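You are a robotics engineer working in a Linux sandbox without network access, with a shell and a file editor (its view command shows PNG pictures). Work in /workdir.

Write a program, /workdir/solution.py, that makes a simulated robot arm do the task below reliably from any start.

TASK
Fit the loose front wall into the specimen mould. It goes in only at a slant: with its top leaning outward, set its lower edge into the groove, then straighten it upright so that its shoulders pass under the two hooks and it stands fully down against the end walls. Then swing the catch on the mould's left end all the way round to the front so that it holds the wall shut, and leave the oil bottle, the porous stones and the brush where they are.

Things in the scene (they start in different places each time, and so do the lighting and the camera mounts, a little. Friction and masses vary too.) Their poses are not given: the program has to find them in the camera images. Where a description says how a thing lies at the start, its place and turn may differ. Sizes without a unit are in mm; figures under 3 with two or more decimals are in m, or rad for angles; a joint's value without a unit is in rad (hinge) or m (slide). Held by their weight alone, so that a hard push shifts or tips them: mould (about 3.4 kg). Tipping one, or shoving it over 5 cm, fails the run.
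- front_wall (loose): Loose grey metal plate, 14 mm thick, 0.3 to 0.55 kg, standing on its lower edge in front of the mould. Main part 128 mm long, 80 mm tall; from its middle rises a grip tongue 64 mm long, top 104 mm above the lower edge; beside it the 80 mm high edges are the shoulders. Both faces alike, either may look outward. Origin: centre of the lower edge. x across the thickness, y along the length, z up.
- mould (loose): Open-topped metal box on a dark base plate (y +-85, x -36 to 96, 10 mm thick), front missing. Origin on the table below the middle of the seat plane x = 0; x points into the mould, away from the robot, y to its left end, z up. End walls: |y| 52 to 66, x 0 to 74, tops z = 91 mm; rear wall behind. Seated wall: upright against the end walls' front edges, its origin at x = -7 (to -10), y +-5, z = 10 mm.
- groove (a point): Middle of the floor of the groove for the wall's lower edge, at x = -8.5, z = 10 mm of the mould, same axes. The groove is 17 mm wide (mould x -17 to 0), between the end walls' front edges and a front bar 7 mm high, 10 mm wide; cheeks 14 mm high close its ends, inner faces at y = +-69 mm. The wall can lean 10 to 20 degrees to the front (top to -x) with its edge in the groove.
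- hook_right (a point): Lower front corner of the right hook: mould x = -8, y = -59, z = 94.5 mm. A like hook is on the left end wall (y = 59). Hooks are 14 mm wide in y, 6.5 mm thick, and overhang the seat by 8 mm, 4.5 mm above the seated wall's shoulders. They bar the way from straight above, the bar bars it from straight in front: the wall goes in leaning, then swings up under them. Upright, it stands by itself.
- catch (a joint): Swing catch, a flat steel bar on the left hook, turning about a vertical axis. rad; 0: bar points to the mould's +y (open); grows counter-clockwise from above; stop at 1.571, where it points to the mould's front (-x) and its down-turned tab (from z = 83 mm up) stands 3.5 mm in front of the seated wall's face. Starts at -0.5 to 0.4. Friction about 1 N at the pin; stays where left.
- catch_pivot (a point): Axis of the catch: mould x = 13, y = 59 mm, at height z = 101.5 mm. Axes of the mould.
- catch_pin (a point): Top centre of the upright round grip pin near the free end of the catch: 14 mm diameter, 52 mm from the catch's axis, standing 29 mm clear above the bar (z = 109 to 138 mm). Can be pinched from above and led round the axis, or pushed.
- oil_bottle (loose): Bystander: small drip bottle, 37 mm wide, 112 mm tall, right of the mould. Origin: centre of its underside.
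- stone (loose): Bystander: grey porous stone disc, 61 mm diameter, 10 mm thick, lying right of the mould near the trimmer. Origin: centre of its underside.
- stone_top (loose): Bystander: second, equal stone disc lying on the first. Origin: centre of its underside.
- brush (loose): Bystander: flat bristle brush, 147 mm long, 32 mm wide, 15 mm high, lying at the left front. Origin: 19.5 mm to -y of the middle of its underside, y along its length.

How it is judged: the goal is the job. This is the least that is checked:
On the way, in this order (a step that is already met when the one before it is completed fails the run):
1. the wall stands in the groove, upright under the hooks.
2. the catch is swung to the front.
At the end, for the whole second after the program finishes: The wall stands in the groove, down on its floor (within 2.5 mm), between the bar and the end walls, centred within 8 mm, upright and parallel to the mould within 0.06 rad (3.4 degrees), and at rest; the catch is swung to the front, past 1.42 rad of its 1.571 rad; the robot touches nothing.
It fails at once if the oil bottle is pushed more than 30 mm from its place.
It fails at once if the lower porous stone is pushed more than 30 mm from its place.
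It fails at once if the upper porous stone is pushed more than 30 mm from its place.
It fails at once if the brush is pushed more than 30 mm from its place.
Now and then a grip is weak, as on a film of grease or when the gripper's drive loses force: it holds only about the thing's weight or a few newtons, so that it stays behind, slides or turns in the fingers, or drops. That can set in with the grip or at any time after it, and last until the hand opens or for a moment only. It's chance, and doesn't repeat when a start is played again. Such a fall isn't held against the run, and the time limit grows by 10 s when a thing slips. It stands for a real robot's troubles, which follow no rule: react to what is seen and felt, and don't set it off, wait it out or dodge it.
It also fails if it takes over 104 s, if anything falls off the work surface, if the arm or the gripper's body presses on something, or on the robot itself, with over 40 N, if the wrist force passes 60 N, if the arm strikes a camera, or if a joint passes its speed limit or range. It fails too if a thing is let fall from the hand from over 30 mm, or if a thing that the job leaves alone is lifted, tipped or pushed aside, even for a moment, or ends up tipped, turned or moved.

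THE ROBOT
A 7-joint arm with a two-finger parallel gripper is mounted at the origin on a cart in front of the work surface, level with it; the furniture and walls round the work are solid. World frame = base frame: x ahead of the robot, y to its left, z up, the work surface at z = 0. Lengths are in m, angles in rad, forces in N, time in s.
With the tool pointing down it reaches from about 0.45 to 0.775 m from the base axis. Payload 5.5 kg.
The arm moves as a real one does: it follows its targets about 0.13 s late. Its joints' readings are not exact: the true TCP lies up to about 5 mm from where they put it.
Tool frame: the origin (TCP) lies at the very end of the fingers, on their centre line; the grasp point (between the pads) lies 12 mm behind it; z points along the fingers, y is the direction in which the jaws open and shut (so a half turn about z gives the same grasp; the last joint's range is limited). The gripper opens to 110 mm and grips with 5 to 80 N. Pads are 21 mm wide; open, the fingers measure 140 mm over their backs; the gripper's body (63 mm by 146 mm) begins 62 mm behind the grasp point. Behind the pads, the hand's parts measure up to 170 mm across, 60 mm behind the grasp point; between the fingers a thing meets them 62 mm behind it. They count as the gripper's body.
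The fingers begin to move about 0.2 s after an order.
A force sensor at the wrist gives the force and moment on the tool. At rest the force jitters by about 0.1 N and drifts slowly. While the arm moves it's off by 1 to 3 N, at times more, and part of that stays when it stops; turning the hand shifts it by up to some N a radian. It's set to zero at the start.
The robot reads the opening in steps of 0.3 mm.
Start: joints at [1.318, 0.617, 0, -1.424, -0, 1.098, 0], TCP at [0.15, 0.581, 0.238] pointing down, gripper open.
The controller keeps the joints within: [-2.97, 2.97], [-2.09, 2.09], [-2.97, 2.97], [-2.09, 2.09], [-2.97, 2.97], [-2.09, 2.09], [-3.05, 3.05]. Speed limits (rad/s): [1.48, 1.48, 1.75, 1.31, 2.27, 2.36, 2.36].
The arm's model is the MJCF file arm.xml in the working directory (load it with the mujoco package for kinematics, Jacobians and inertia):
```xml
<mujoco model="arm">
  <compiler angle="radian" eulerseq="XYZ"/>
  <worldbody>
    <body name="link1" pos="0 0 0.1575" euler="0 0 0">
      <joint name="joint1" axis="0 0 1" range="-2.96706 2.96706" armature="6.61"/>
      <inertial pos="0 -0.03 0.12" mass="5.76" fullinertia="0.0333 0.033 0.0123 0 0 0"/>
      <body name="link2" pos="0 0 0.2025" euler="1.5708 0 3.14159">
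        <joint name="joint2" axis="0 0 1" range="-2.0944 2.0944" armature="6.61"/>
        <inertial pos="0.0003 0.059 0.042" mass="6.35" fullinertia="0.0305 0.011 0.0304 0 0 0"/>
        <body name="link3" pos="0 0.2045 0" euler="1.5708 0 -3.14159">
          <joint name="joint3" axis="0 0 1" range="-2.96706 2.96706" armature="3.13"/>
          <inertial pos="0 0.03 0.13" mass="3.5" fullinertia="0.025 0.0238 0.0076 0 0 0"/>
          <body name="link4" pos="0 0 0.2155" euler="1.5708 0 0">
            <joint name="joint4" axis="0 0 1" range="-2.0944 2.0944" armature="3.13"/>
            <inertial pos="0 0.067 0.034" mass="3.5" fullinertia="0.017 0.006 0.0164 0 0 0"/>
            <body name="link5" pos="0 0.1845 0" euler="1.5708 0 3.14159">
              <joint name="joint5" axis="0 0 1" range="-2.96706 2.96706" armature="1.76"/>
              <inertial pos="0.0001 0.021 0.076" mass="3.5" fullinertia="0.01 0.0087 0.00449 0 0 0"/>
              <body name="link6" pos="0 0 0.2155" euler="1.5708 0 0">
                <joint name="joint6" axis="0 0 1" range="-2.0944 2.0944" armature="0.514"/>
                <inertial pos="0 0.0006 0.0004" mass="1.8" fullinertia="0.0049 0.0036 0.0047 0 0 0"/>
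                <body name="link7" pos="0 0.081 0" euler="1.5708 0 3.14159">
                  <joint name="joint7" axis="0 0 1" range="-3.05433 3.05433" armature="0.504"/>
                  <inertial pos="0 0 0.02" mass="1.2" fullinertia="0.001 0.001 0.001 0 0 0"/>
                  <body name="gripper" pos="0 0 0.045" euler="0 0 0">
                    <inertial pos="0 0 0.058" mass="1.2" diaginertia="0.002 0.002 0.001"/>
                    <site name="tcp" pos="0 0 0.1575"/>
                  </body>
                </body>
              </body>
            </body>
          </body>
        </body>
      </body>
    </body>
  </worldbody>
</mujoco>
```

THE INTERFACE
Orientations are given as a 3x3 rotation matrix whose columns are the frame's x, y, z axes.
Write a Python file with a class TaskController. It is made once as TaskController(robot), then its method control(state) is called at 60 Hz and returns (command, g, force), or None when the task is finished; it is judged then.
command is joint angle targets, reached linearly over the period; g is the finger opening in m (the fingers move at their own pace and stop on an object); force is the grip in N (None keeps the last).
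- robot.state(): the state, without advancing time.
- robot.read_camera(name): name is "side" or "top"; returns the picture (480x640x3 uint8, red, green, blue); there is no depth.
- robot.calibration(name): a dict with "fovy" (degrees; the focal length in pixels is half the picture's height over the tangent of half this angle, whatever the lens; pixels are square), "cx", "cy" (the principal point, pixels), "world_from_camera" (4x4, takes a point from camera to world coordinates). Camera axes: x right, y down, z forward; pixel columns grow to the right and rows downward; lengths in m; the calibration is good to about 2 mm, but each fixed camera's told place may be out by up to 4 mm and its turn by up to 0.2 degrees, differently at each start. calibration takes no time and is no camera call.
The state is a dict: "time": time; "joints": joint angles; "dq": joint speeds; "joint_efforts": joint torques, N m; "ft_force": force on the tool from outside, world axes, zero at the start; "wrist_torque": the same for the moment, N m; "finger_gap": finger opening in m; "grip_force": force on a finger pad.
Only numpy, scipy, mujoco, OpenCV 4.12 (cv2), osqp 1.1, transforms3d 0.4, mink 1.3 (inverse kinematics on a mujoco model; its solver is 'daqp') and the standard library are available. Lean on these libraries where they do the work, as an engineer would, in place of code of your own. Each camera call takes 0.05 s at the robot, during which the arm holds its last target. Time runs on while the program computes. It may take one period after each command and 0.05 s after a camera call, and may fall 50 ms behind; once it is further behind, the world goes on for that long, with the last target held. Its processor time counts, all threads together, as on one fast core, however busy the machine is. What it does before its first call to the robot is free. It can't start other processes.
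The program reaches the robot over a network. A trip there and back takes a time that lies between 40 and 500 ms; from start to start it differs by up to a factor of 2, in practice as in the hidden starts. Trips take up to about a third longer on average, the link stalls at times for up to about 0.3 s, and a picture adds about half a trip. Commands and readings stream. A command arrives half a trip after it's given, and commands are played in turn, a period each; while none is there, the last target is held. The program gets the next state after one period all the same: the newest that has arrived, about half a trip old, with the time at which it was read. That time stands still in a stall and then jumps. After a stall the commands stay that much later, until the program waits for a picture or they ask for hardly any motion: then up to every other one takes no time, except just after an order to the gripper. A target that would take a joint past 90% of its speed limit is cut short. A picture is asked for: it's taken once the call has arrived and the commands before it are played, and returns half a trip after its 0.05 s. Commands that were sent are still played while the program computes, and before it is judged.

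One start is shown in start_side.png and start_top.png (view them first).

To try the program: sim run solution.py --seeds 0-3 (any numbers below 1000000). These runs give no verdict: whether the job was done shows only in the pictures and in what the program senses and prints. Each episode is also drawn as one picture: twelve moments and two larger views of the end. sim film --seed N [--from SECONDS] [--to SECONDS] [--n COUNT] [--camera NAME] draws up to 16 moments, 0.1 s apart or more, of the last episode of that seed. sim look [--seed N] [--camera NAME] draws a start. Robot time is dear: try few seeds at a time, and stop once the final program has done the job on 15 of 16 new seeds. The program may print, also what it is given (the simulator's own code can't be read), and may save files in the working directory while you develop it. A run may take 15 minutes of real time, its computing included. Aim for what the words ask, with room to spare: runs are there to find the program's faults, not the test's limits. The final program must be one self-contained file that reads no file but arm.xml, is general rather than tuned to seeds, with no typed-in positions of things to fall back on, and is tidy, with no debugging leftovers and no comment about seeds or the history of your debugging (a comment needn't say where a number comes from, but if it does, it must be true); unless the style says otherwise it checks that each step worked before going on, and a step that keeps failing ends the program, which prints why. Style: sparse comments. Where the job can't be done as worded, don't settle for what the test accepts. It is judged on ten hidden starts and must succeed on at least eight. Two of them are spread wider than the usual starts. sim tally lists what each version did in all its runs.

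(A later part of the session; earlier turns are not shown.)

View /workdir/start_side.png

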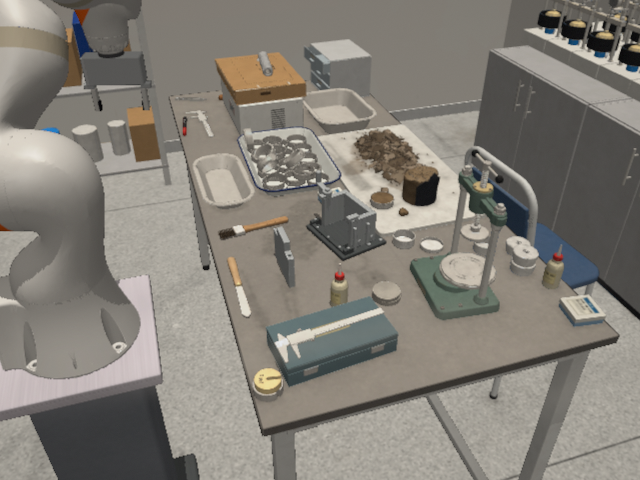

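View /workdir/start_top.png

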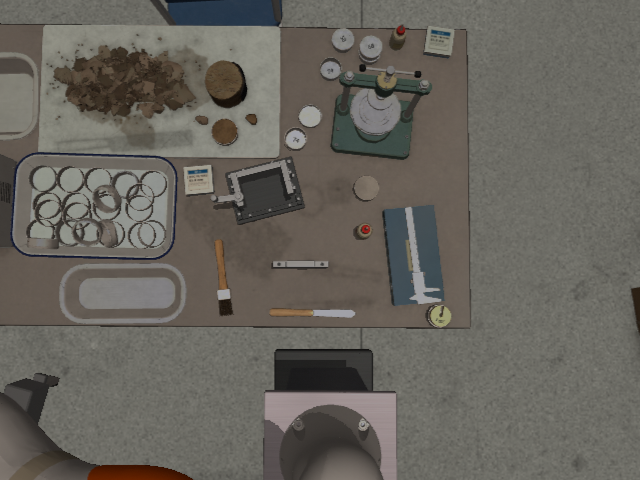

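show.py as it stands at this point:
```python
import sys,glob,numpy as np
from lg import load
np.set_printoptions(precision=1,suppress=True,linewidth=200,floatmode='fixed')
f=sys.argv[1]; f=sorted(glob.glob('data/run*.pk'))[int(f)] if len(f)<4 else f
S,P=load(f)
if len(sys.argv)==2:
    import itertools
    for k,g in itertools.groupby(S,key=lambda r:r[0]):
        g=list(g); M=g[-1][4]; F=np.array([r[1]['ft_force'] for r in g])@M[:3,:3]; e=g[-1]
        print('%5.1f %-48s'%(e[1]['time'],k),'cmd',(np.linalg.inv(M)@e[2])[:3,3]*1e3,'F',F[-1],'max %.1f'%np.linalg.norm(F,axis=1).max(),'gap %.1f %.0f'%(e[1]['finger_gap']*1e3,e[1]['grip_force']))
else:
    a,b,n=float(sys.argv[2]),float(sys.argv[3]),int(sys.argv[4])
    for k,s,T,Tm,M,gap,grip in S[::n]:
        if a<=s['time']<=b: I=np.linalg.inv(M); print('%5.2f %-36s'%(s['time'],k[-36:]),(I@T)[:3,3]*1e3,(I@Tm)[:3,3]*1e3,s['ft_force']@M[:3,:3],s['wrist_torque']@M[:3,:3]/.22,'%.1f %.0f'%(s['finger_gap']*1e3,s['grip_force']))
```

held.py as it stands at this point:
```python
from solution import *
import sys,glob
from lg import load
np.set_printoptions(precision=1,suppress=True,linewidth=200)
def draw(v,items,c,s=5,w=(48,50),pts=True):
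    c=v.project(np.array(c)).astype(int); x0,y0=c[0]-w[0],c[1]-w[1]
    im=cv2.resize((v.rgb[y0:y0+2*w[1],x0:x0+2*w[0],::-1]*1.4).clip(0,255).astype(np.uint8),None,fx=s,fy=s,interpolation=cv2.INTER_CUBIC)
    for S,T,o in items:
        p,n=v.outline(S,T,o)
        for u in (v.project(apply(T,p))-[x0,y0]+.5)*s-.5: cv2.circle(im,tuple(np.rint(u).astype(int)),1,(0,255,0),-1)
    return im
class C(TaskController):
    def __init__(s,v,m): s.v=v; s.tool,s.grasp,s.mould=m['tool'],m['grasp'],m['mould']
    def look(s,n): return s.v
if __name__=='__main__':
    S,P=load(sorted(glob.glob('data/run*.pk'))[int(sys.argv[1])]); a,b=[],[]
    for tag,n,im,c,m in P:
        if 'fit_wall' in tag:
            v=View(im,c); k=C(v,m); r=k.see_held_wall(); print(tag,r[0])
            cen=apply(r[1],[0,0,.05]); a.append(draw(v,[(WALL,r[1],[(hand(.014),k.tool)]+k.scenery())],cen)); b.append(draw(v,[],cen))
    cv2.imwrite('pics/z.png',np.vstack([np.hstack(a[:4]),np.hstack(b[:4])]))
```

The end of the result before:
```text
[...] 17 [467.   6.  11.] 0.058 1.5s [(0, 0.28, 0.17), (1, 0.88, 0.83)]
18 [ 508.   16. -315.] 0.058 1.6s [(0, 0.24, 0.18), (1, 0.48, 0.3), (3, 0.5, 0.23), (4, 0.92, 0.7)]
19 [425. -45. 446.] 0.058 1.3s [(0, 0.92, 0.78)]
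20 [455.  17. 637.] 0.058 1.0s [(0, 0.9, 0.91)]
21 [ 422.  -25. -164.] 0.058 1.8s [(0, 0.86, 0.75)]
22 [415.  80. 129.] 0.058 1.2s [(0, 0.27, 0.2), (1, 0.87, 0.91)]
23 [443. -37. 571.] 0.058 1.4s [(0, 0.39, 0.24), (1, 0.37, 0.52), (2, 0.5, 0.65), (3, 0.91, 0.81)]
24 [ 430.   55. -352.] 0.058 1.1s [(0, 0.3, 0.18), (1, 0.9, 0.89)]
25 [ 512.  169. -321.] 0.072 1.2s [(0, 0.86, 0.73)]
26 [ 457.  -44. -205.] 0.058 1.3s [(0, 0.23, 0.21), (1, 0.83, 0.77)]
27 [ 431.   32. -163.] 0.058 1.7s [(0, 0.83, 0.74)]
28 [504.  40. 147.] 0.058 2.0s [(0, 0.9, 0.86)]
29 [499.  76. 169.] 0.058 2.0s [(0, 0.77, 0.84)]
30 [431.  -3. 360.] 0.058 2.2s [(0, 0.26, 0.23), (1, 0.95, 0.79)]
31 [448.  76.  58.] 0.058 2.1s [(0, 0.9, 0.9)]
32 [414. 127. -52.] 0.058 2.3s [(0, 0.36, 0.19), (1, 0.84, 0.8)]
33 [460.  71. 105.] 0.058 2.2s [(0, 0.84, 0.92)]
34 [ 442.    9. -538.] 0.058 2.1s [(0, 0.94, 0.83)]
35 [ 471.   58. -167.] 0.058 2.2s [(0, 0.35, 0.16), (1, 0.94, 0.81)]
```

```bash
cd /workdir; cat solution.py devtail.py > dev.py; sim run dev.py --seeds 110-113 | grep -v "fit_on_table"
```

```text
seed 110: ran (62.57 s, 1.82 s of it while the program computed)
  peaks (forces smoothed over 0.04 s; joint_speed as a share of its limit): {'wrist_N': 19.72, 'joint_speed': 0.59}
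  printed:
    0.0   fit survey catch [197.2] 0.72
    3.8   fit register_hand hand [-3.  -6.8] 0.72
    3.8   fit register_hand hand [ 4.7 -5.3] 0.65
    10.8   slide 1.0
    12.4 s: the grip has failed; starting again from the table
    17.3   fit find_wall wall [ -4.3   7.2   5.8   0.8 103. ] 0.28
    17.3   fit survey catch [194.8] 0.79
    24.7   slide 0.5
    27.7   slide 1.5
    31.1   slide 0.0
    38.5   slide 0.5
    46.7   fit find_wall wall [ 0.3 -0.  -1.   1.2  1.5] 0.88
    46.7   fit survey catch [197.6] 0.77
    The wall is seated and the catch is shut.
    59.5   fit find_wall wall [ 0.4  0.2 -0.8  0.9  1.5] 0.84
    59.5   fit survey catch [1566.1] 0.72
    offset [-7.1 -3.  -0.4] mould [571. 105.   0. 103.] data/run1799220363538529.pk
seed 111: ran (51.11 s, 1.05 s of it while the program computed)
  peaks (forces smoothed over 0.04 s; joint_speed as a share of its limit): {'wrist_N': 18.78, 'joint_speed': 0.74}
  printed:
    0.0   fit survey catch [-395.4] 0.95
    3.8   fit register_hand hand [-4.6 -1.3] 0.62
    3.8   fit register_hand hand [-1.2 -4.5] 0.57
    11.1   slide 3.0
    16.0   slide 1.5
    19.4   slide 2.5
    26.3   slide 2.0
    34.5   fit find_wall wall [ 0.9 -1.2 -1.9  0.9 -5.5] 0.78
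    34.5   fit survey catch [-399.7] 0.95
    The wall is seated and the catch is shut.
    48.0   fit find_wall wall [ 0.8 -1.5 -1.5 -0.8 -5.9] 0.72
    48.0   fit survey catch [1572.5] 0.76
    offset [-1.9 -4.6 -2.1] mould [540. 135.   0. 196.] data/run1799220363597965.pk
seed 112: ran (75.34 s, 1.56 s of it while the program computed)
  peaks (forces smoothed over 0.04 s; joint_speed as a share of its limit): {'wrist_N': 19.15, 'joint_speed': 0.59}
  printed:
    0.0   fit survey catch [-53.4] 0.73
    3.4   fit register_hand hand [ 1.2 -0.5] 0.74
    3.4   fit register_hand hand [0.8 0. ] 0.71
    10.0   slide -1.0
    13.2   slide -0.5
    16.4   slide -0.5
    20.1 s: the wall is not down in the groove; starting again from the table
    20.1   slide -4.5
    33.7   fit find_wall wall [-1.8  1.3  6.7 17.6 82.5] 0.38
    33.7   fit survey catch [-52.7] 0.78
    40.7   slide -0.5
    42.2   slide -1.0
    45.5   slide -0.5
    50.7   slide 2.0
    58.9   fit find_wall wall [-0.  -0.4 -0.1 -7.2  1.3] 0.78
    58.9   fit survey catch [-53.4] 0.80
    The wall is seated and the catch is shut.
    72.5   fit find_wall wall [ 0.  -0.8  0.5 -9.8  2. ] 0.75
    72.5   fit survey catch [1571.8] 0.82
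    offset [-0.4  1.2 -0.2] mould [ 527.  118.    0. -186.] data/run1799220364181074.pk
seed 113: ran (61.7 s, 1.52 s of it while the program computed)
  peaks (forces smoothed over 0.04 s; joint_speed as a share of its limit): {'wrist_N': 19.75, 'joint_speed': 0.75}
  printed:
    0.0   fit survey catch [80.2] 0.79
    3.0   fit register_hand hand [-0.9  4.7] 0.69
    3.0   fit register_hand hand [-3.8  0.3] 0.68
    9.2   slide 0.5
    10.9 s: the grip has failed; starting again from the table
    16.4   fit find_wall wall [ -1.2  -6.1   8.5  -8.1 105.5] 0.33
    16.4   fit survey catch [80.4] 0.79
    23.0   slide 0.5
    27.4   slide 1.0
    30.5   slide 0.0
    37.6   slide -1.0
    45.0   fit find_wall wall [ 0.4  0.4 -0.9  0.9 -4.8] 0.78
    45.0   fit survey catch [81.] 0.82
    The wall is seated and the catch is shut.
    59.2   fit find_wall wall [ 0.5  0.2 -0.7  4.4 -5.6] 0.75
    59.2   fit survey catch [1576.6] 0.69
    offset [ 4.4 -0.3 -1.9] mould [588.  55.   0. 166.] data/run1799220363980839.pk
seed 110 drawn, picture: /workdir/pics/film_57_110.png
seed 111 drawn, picture: /workdir/pics/film_57_111.png
seed 112 drawn, picture: /workdir/pics/film_57_112.png
seed 113 drawn, picture: /workdir/pics/film_57_113.png
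4 run
```

```bash
cd /workdir; python show.py data/run1799220364181074.pk 16.4 20.5 8;  python show.py data/run1799220364181074.pk 45.5 56 12; python show.py data/run1799220363538529.pk 11.8 13 6; python show.py data/run1799220363980839.pk 10.4 12 6
cat > ends.py <<'E'
from held import *
ims=[]
for f in sys.argv[1:]:
    S,P=load(f); M=P[-1][4]['mould']; col=[]
    for tag,n,im,c,m in P[-2:]:
        col.append(draw(View(im,c),[],apply(M,[.02,.01,.06]),5,(48,46)))
    ims.append(np.vstack(col))
cv2.imwrite('pics/z.png',np.hstack(ims))
E
python ends.py $(ls data/run* | tail -4)
```

View /workdir/pics/z.png

```text
17.08 fit_wall/insert:590/probe/settle     [-24.5  -0.0  80.1] [-24.6  -0.1  80.0] [ 0.3 -0.2 -4.0] [ 0.1  2.3 -0.1] 13.7 50
17.22 fit_wall/insert:590/probe/settle     [-24.5  -0.0  80.1] [-24.6  -0.1  80.0] [ 0.2 -0.1 -4.0] [0.1 2.3 0.0] 13.7 50
17.35 fit_wall/insert:590/probe            [-24.4   0.0  80.1] [-24.6  -0.1  80.0] [ 0.5 -0.2 -3.9] [ 0.0  2.3 -0.1] 13.7 50
17.48 fit_wall/insert:595/move/follow      [-24.4   0.0  80.1] [-24.6  -0.1  80.0] [ 0.5 -0.0 -4.0] [ 0.1  2.3 -0.1] 14.1 9
17.62 fit_wall/insert:595/move/follow      [-24.8  -0.0  80.1] [-24.7  -0.1  80.0] [ 0.5 -0.1 -3.9] [ 0.0  2.3 -0.0] 14.1 9
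17.75 fit_wall/insert:596/move/follow      [-24.9   0.0  80.1] [-24.6  -0.1  80.0] [ 0.4 -0.1 -4.0] [ 0.1  2.4 -0.0] 14.1 9
17.88 fit_wall/insert:596/move/follow      [-24.9   0.0  79.5] [-24.5  -0.1  80.0] [ 0.3 -0.1 -3.7] [ 0.0  2.3 -0.1] 14.1 9
18.02 fit_wall/insert:596/move/follow      [-24.9   0.0  78.5] [-24.7  -0.1  80.0] [ 0.4 -0.2 -4.0] [ 0.0  2.3 -0.1] 14.1 9
18.15 fit_wall/insert:596/move/follow      [-24.9   0.0  77.0] [-25.0  -0.1  80.0] [ 0.3 -0.2 -4.1] [ 0.0  2.4 -0.0] 14.1 9
18.28 fit_wall/insert:596/move/follow      [-24.9   0.0  75.4] [-25.1  -0.1  79.8] [ 0.3  0.0 -4.3] [ 0.0  2.4 -0.0] 14.1 9
18.42 fit_wall/insert:596/move/follow      [-24.9   0.0  73.8] [-25.1  -0.1  79.0] [ 0.6 -0.2 -4.0] [ 0.0  2.3 -0.1] 14.1 9
18.55 fit_wall/insert:596/move/follow      [-24.9   0.0  72.3] [-25.1  -0.1  77.8] [ 0.3 -0.2 -4.1] [-0.0  2.3 -0.0] 14.1 9
18.68 fit_wall/insert:596/move/follow      [-24.9   0.0  71.1] [-25.1  -0.1  76.4] [ 0.3 -0.3 -3.8] [ 0.1  2.3 -0.1] 14.1 9
18.82 fit_wall/insert:596/move/follow      [-24.9   0.0  70.3] [-25.0  -0.0  74.9] [-3.5 -1.3 17.7] [-1.2  2.3 -0.3] 14.1 9
18.95 fit_wall/insert:597/settle           [-24.9   0.0  70.1] [-24.7   0.1  73.7] [-3.0 -1.0 17.7] [-0.9  1.1 -0.2] 14.1 9
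19.08 fit_wall/insert:597/settle           [-24.9   0.0  70.1] [-24.5   0.2  72.3] [-1.5 -0.7 18.0] [-0.7 -0.7 -0.2] 14.1 9
19.22 fit_wall/insert:597/settle           [-24.9   0.0  70.1] [-24.4   0.3  71.3] [-0.2 -0.9 18.5] [-0.6 -2.0 -0.2] 14.1 9
19.35 fit_wall/insert:597/settle           [-24.9   0.0  70.1] [-24.3   0.3  70.8] [ 0.3 -0.8 18.7] [-0.6 -2.5 -0.1] 14.1 9
19.48 fit_wall/insert:597/settle           [-24.9   0.0  70.1] [-24.3   0.3  70.7] [ 0.3 -0.7 18.8] [-0.6 -2.5 -0.1] 14.1 9
19.62 fit_wall/insert:597/settle           [-24.9   0.0  70.1] [-24.3   0.3  70.7] [ 0.2 -0.7 19.4] [-0.6 -2.5 -0.1] 14.1 9
19.75 fit_wall/insert:601/move/follow      [-24.9   0.0  70.1] [-24.3   0.3  70.7] [ 0.1 -0.7 19.3] [-0.6 -2.4 -0.2] 14.1 9
19.88 fit_wall/insert:601/move/follow      [-24.9   0.0  70.5] [-24.3   0.3  70.7] [-0.0 -0.9 19.5] [-0.6 -2.4 -0.2] 14.1 9
20.02 fit_wall/insert:601/move/follow      [-24.9   0.0  70.8] [-24.3   0.3  70.7] [ 0.1 -0.8 19.4] [-0.7 -2.4 -0.2] 14.1 9
46.27 fit_wall/insert:590/probe/settle     [-24.5  -0.0  80.1] [-24.6  -0.1  80.0] [ 0.5  0.1 -3.9] [ 0.0  2.4 -0.0] 13.7 50
46.47 fit_wall/insert:590/probe            [-24.2  -0.0  80.1] [-24.6  -0.1  80.0] [ 0.0 -0.1 -3.9] [-0.0  2.5  0.1] 14.1 9
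46.67 fit_wall/insert:590/probe            [-23.6  -0.0  80.1] [-24.6  -0.1  80.0] [ 1.1  0.3 -1.9] [-0.3  1.8 -0.0] 14.1 9
46.87 fit_wall/insert:590/probe            [-23.0  -0.0  80.1] [-24.5  -0.1  80.0] [ 0.0 -0.1 -2.7] [-0.3  2.4 -0.1] 14.1 9
47.07 fit_wall/insert:590/probe            [-22.4  -0.0  80.1] [-24.0  -0.1  80.0] [ 0.4 -0.0 -4.1] [ 0.0  2.4 -0.0] 14.1 9
47.27 fit_wall/insert:590/probe            [-21.8  -0.0  80.1] [-23.4  -0.1  80.0] [ 0.3 -0.1 -4.0] [ 0.0  2.3 -0.1] 14.1 9
47.47 fit_wall/insert:590/probe            [-21.2  -0.0  80.1] [-22.8  -0.1  80.0] [ 0.5 -0.1 -4.0] [ 0.0  2.4 -0.1] 14.1 9
47.67 fit_wall/insert:590/probe            [-20.6  -0.0  80.1] [-22.2  -0.1  80.0] [ 0.4 -0.4 -4.1] [ 0.0  2.3 -0.0] 14.1 9
47.87 fit_wall/insert:590/probe            [-20.0  -0.0  80.1] [-21.6  -0.1  80.0] [ 0.4  0.0 -4.0] [ 0.0  2.3 -0.1] 14.1 9
48.07 fit_wall/insert:595/move/follow      [-19.7  -0.0  80.1] [-21.0  -0.1  80.0] [-0.6 -0.1 -3.9] [0.1 3.4 0.2] 14.1 9
48.27 fit_wall/insert:595/move/follow      [-21.2  -0.0  80.1] [-20.6  -0.1  79.9] [-2.2 -0.1 -3.7] [0.0 5.2 0.6] 14.1 9
48.47 fit_wall/insert:596/move/follow      [-21.4  -0.0  79.8] [-20.1  -0.2  79.9] [-2.8  0.1 -3.3] [0.0 6.2 0.4] 14.1 9
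48.67 fit_wall/insert:596/move/follow      [-21.4  -0.0  78.3] [-20.9  -0.1  79.9] [-0.5  0.1 -4.0] [0.1 3.4 0.2] 14.1 9
48.87 fit_wall/insert:596/move/follow      [-21.4  -0.0  76.0] [-21.5  -0.1  79.9] [ 0.4  0.1 -3.5] [ 0.1  2.3 -0.0] 14.1 9
49.07 fit_wall/insert:596/move/follow      [-21.4  -0.0  73.6] [-21.5  -0.1  78.9] [ 0.5  0.1 -3.6] [ 0.1  2.4 -0.1] 14.1 9
49.27 fit_wall/insert:596/move/follow      [-21.4  -0.0  71.5] [-21.6  -0.1  76.9] [ 0.5  0.1 -3.9] [ 0.1  2.4 -0.0] 14.1 9
49.47 fit_wall/insert:596/move/follow      [-21.4  -0.0  70.3] [-21.6  -0.1  74.6] [ 0.5 -0.3 -3.7] [ 0.0  2.3 -0.1] 14.1 9
49.67 fit_wall/insert:597/settle           [-21.4  -0.0  70.1] [-21.3   0.1  72.6] [-3.3 -1.5 18.0] [-1.1  1.9 -0.2] 14.1 9
49.87 fit_wall/insert:597/settle           [-21.4  -0.0  70.1] [-21.1   0.2  71.1] [-2.4 -1.1 17.7] [-0.8  0.7 -0.2] 14.1 9
50.07 fit_wall/insert:597/settle           [-21.4  -0.0  70.1] [-21.0   0.2  70.6] [-2.1 -0.7 17.8] [-0.7  0.1 -0.1] 14.1 9
50.27 fit_wall/insert:597/settle           [-21.4  -0.0  70.1] [-21.0   0.2  70.6] [-2.3 -1.0 18.5] [-0.8  0.2 -0.1] 14.1 9
50.47 fit_wall/insert:601/move/follow      [-21.4  -0.0  70.3] [-21.0   0.2  70.6] [-2.4 -1.0 18.6] [-0.8  0.3 -0.2] 14.1 9
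50.67 fit_wall/insert:601/move/follow      [-21.4  -0.0  70.8] [-21.0   0.2  70.6] [-2.3 -1.1 18.4] [-0.8  0.3 -0.1] 14.1 9
51.45 fit_wall/insert:605/follow           [-21.1  -0.0  70.9] [-21.4   0.0  70.8] [ 0.9  0.2 -1.6] [ 0.4  1.1 -0.0] 14.1 9
51.65 fit_wall/insert:605/follow           [-20.3  -0.0  71.0] [-21.4   0.0  70.8] [ 0.7  0.2 -1.5] [ 0.4  1.2 -0.0] 14.1 9
51.85 fit_wall/insert:605/follow           [-19.0  -0.0  71.2] [-21.3  -0.1  70.8] [ 0.9 -0.1 -1.4] [ 0.0  1.2 -0.1] 14.1 9
52.05 fit_wall/insert:605/follow           [-17.5  -0.0  71.4] [-20.7  -0.0  70.9] [ 0.6  0.0 -2.0] [0.4 1.3 0.0] 14.1 9
52.25 fit_wall/insert:605/follow           [-15.7  -0.0  71.5] [-19.7  -0.0  71.1] [ 0.5  0.4 -2.6] [ 0.5  1.4 -0.0] 14.1 9
52.45 fit_wall/insert:605/follow           [-13.9  -0.0  71.6] [-18.2  -0.1  71.2] [ 0.2  0.1 -3.2] [ 0.4  1.3 -0.0] 14.1 9
52.65 fit_wall/insert:605/follow           [-12.3  -0.0  71.6] [-16.6  -0.1  71.3] [ 0.3 -0.1 -3.9] [ 0.2  1.1 -0.0] 14.1 9
52.85 fit_wall/insert:605/follow           [-10.9  -0.0  71.6] [-14.8  -0.1  71.4] [ 0.7 -0.1 -3.9] [ 0.2  0.9 -0.0] 14.1 9
53.05 fit_wall/insert:605/follow           [-9.9 -0.0 71.5] [-13.1  -0.1  71.5] [ 0.2 -0.2 -4.2] [0.1 0.7 0.0] 14.1 9
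53.25 fit_wall/insert:605/follow           [-9.4 -0.0 71.5] [-11.6  -0.1  71.4] [ 0.0  0.1 -4.4] [0.0 0.4 0.0] 14.1 9
53.45 fit_wall/insert:607/probe/settle     [-9.4 -0.0 71.5] [-10.4  -0.1  71.4] [ 0.2  0.1 -4.1] [0.1 0.1 0.0] 14.1 9
53.65 fit_wall/insert:607/probe            [-9.4 -0.0 71.5] [-9.7 -0.1 71.4] [ 0.4 -0.1 -4.3] [ 0.0 -0.0 -0.0] 14.1 9
53.85 fit_wall/insert:607/probe            [-9.1  0.0 71.5] [-9.5 -0.0 71.4] [ 0.0 -0.1 -4.2] [ 0.0 -0.0 -0.0] 14.1 9
54.05 fit_wall/insert:607/probe            [-8.8  0.0 71.5] [-9.5 -0.1 71.4] [ 0.1 -0.0 -4.2] [ 0.0 -0.0 -0.1] 14.1 9
54.25 fit_wall/insert:607/probe            [-8.5  0.0 71.5] [-9.3 -0.1 71.4] [ 0.1 -0.1 -4.2] [ 0.0 -0.0 -0.0] 14.1 9
54.45 fit_wall/insert:607/probe            [-8.2  0.0 71.5] [-9.0 -0.0 71.4] [ 0.1  0.2 -4.2] [-0.0 -0.0  0.0] 14.1 9
54.65 fit_wall/insert:607/probe            [-7.9  0.0 71.5] [-8.7 -0.1 71.4] [ 0.1 -0.1 -4.5] [ 0.0 -0.0  0.0] 14.1 9
54.85 fit_wall/insert:607/probe            [-7.6  0.0 71.5] [-8.4 -0.0 71.4] [ 0.0  0.2 -4.3] [ 0.0  0.0 -0.0] 14.1 9
55.05 fit_wall/insert:607/probe            [-7.3  0.0 71.5] [-8.2 -0.0 71.4] [-0.4  0.1 -4.1] [0.0 0.5 0.1] 14.1 9
55.25 fit_wall/insert:607/probe            [-7.0  0.0 71.5] [-8.0 -0.1 71.3] [-1.9 -0.1 -3.9] [0.1 2.0 0.6] 14.1 9
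55.45 fit_wall/insert:610/move/follow      [-6.8 -0.0 71.5] [-7.8 -0.1 71.3] [-3.5 -0.3 -3.5] [-0.0  3.2  0.9] 14.1 9
55.65 fit_wall/insert:610/move/follow      [-7.5 -0.1 70.9] [-7.7 -0.1 71.3] [-5.5  0.1 -3.0] [0.1 4.9 1.0] 14.1 9
55.85 fit_wall/release/jaws                [-7.9 -0.1 70.6] [-7.7 -0.1 71.2] [-8.7 -0.1 -1.4] [0.0 7.4 0.9] 14.1 9
11.85 fit_wall/carry:578/follow            [-152.3   -9.1   80.0] [-158.3  -10.4   79.9] [ 0.5  0.6 -4.8] [-0.1  0.1 -0.0] 13.7 50
11.95 fit_wall/carry:578/follow            [-149.1   -8.5   80.0] [-158.3  -10.4   79.9] [ 0.7  0.7 -4.7] [-0.1  0.1  0.0] 13.7 50
12.05 fit_wall/carry:578/follow            [-145.4   -7.8   80.0] [-158.2  -10.4   79.9] [ 0.5  0.7 -4.7] [-0.1  0.1 -0.0] 13.7 50
12.15 fit_wall/carry:578/follow            [-141.2   -7.0   80.0] [-157.6  -10.2   79.9] [ 0.3  0.6 -4.6] [-0.1  0.2 -0.0] 13.7 50
12.25 fit_wall/carry:578/follow            [-136.5   -6.2   80.0] [-156.3   -9.9   79.9] [ 0.5  0.7 -4.6] [-0.1  0.1 -0.1] 13.7 50
12.35 fit_wall/carry:578/follow            [-131.6   -5.4   80.0] [-154.2   -9.5   79.9] [ 0.0  0.9 -4.9] [-0.1  0.1 -0.0] 13.7 50
12.45 fit_wall/set_down:626/put/wait       [-129.8   -5.2   80.0] [-151.5   -9.0   79.9] [ 0.4  0.8 -3.3] [-0.1  0.1 -0.0] 13.7 30
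12.55 fit_wall/set_down:626/put/wait       [-129.8   -5.2   80.0] [-148.2   -8.3   79.9] [ 0.5  0.8 -4.6] [-0.1  0.1 -0.0] 13.7 50
12.65 fit_wall/set_down:626/put/wait       [-129.8   -5.2   80.0] [-144.3   -7.6   79.9] [ 0.2  1.0 -4.7] [-0.1  0.1 -0.0] 13.7 50
12.75 fit_wall/set_down:626/put/wait       [-129.8   -5.2   80.0] [-140.0   -6.8   79.9] [ 0.7  0.9 -4.7] [-0.1  0.1 -0.0] 13.7 50
12.85 fit_wall/set_down:626/put/wait       [-129.8   -5.2   80.0] [-135.2   -6.0   79.9] [ 0.1  0.9 -4.9] [-0.1  0.1 -0.0] 14.1 9
12.95 fit_wall/set_down:626/put/wait       [-129.8   -5.2   80.0] [-131.3   -5.4   79.9] [ 1.7  0.6 -4.6] [-0.0 -0.3  0.0] 14.1 9
10.43 fit_wall/carry:570/move/follow       [-72.4 124.7  94.0] [-62.3 124.7  93.9] [-0.0 -0.0 -4.3] [ 0.0 -0.0 -0.0] 13.7 50
10.53 fit_wall/carry:570/move/follow       [-73.7 124.7  94.0] [-64.9 124.6  93.9] [ 0.2  0.4 -4.3] [ 0.1  0.0 -0.0] 13.7 50
10.63 fit_wall/carry:578/follow            [-74.1 124.6  94.0] [-67.6 124.6  93.9] [ 0.3  0.0 -4.2] [ 0.1  0.1 -0.0] 13.7 50
10.73 fit_wall/carry:578/follow            [-74.0 123.6  94.0] [-70.1 124.6  93.9] [-0.0  0.0 -4.0] [0.0 0.0 0.0] 13.7 50
10.83 fit_wall/carry:578/follow            [-73.9 121.2  94.0] [-72.1 124.6  93.9] [-0.2 -0.0 -4.2] [ 0.0  0.1 -0.0] 13.7 50
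10.93 fit_wall/carry:578/follow            [-73.7 117.6  94.0] [-73.5 124.6  93.9] [-1.9  0.1 -4.4] [-0.2  0.3 -0.3] 13.7 50
11.03 fit_wall/set_down:626/put/wait       [-73.7 117.6  94.0] [-74.0 124.5  93.9] [-0.1  0.3 -3.4] [ 0.1  0.0 -0.0] 13.7 34
11.13 fit_wall/set_down:626/put/wait       [-73.7 117.6  94.0] [-74.1 123.6  93.9] [-0.3  0.6 -4.3] [ 0.2 -0.0 -0.0] 13.7 50
11.23 fit_wall/set_down:626/put/wait       [-73.7 117.6  94.0] [-74.0 121.4  93.9] [-0.7  1.0 -3.8] [ 0.4  0.5 -0.1] 14.1 9
11.33 fit_wall/set_down:626/put/wait       [-73.7 117.6  94.0] [-73.9 118.6  93.9] [-0.1  0.0 -4.2] [-0.3 -0.0  0.0] 14.1 9
11.43 fit_wall/set_down:626/put/wait       [-73.7 117.6  94.0] [-73.9 117.7  93.9] [-0.1 -0.2 -4.2] [-0.1 -0.0 -0.0] 14.1 9
11.53 fit_wall/set_down:626/put/wait       [-73.7 117.6  94.0] [-73.8 117.6  93.9] [-0.0  0.2 -4.1] [-0.0 -0.0 -0.0] 14.1 9
11.63 fit_wall/set_down:626/put/probe      [-73.7 117.6  92.8] [-73.9 117.6  93.9] [-0.0  0.1 -4.4] [ 0.0 -0.0  0.0] 14.1 9
11.73 fit_wall/set_down:626/put/probe      [-73.7 117.6  91.6] [-73.9 117.5  93.9] [-0.3  0.1 -4.2] [ 0.0  0.0 -0.0] 14.1 9
11.83 fit_wall/set_down:626/put/probe      [-73.7 117.6  90.4] [-73.9 117.5  93.9] [-0.2  0.2 -4.3] [ 0.0 -0.0 -0.0] 14.1 9
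11.93 fit_wall/set_down:626/put/probe      [-73.7 117.6  89.2] [-73.8 117.5  93.7] [-0.1  0.1 -4.3] [ 0.0 -0.1 -0.0] 14.1 9
```

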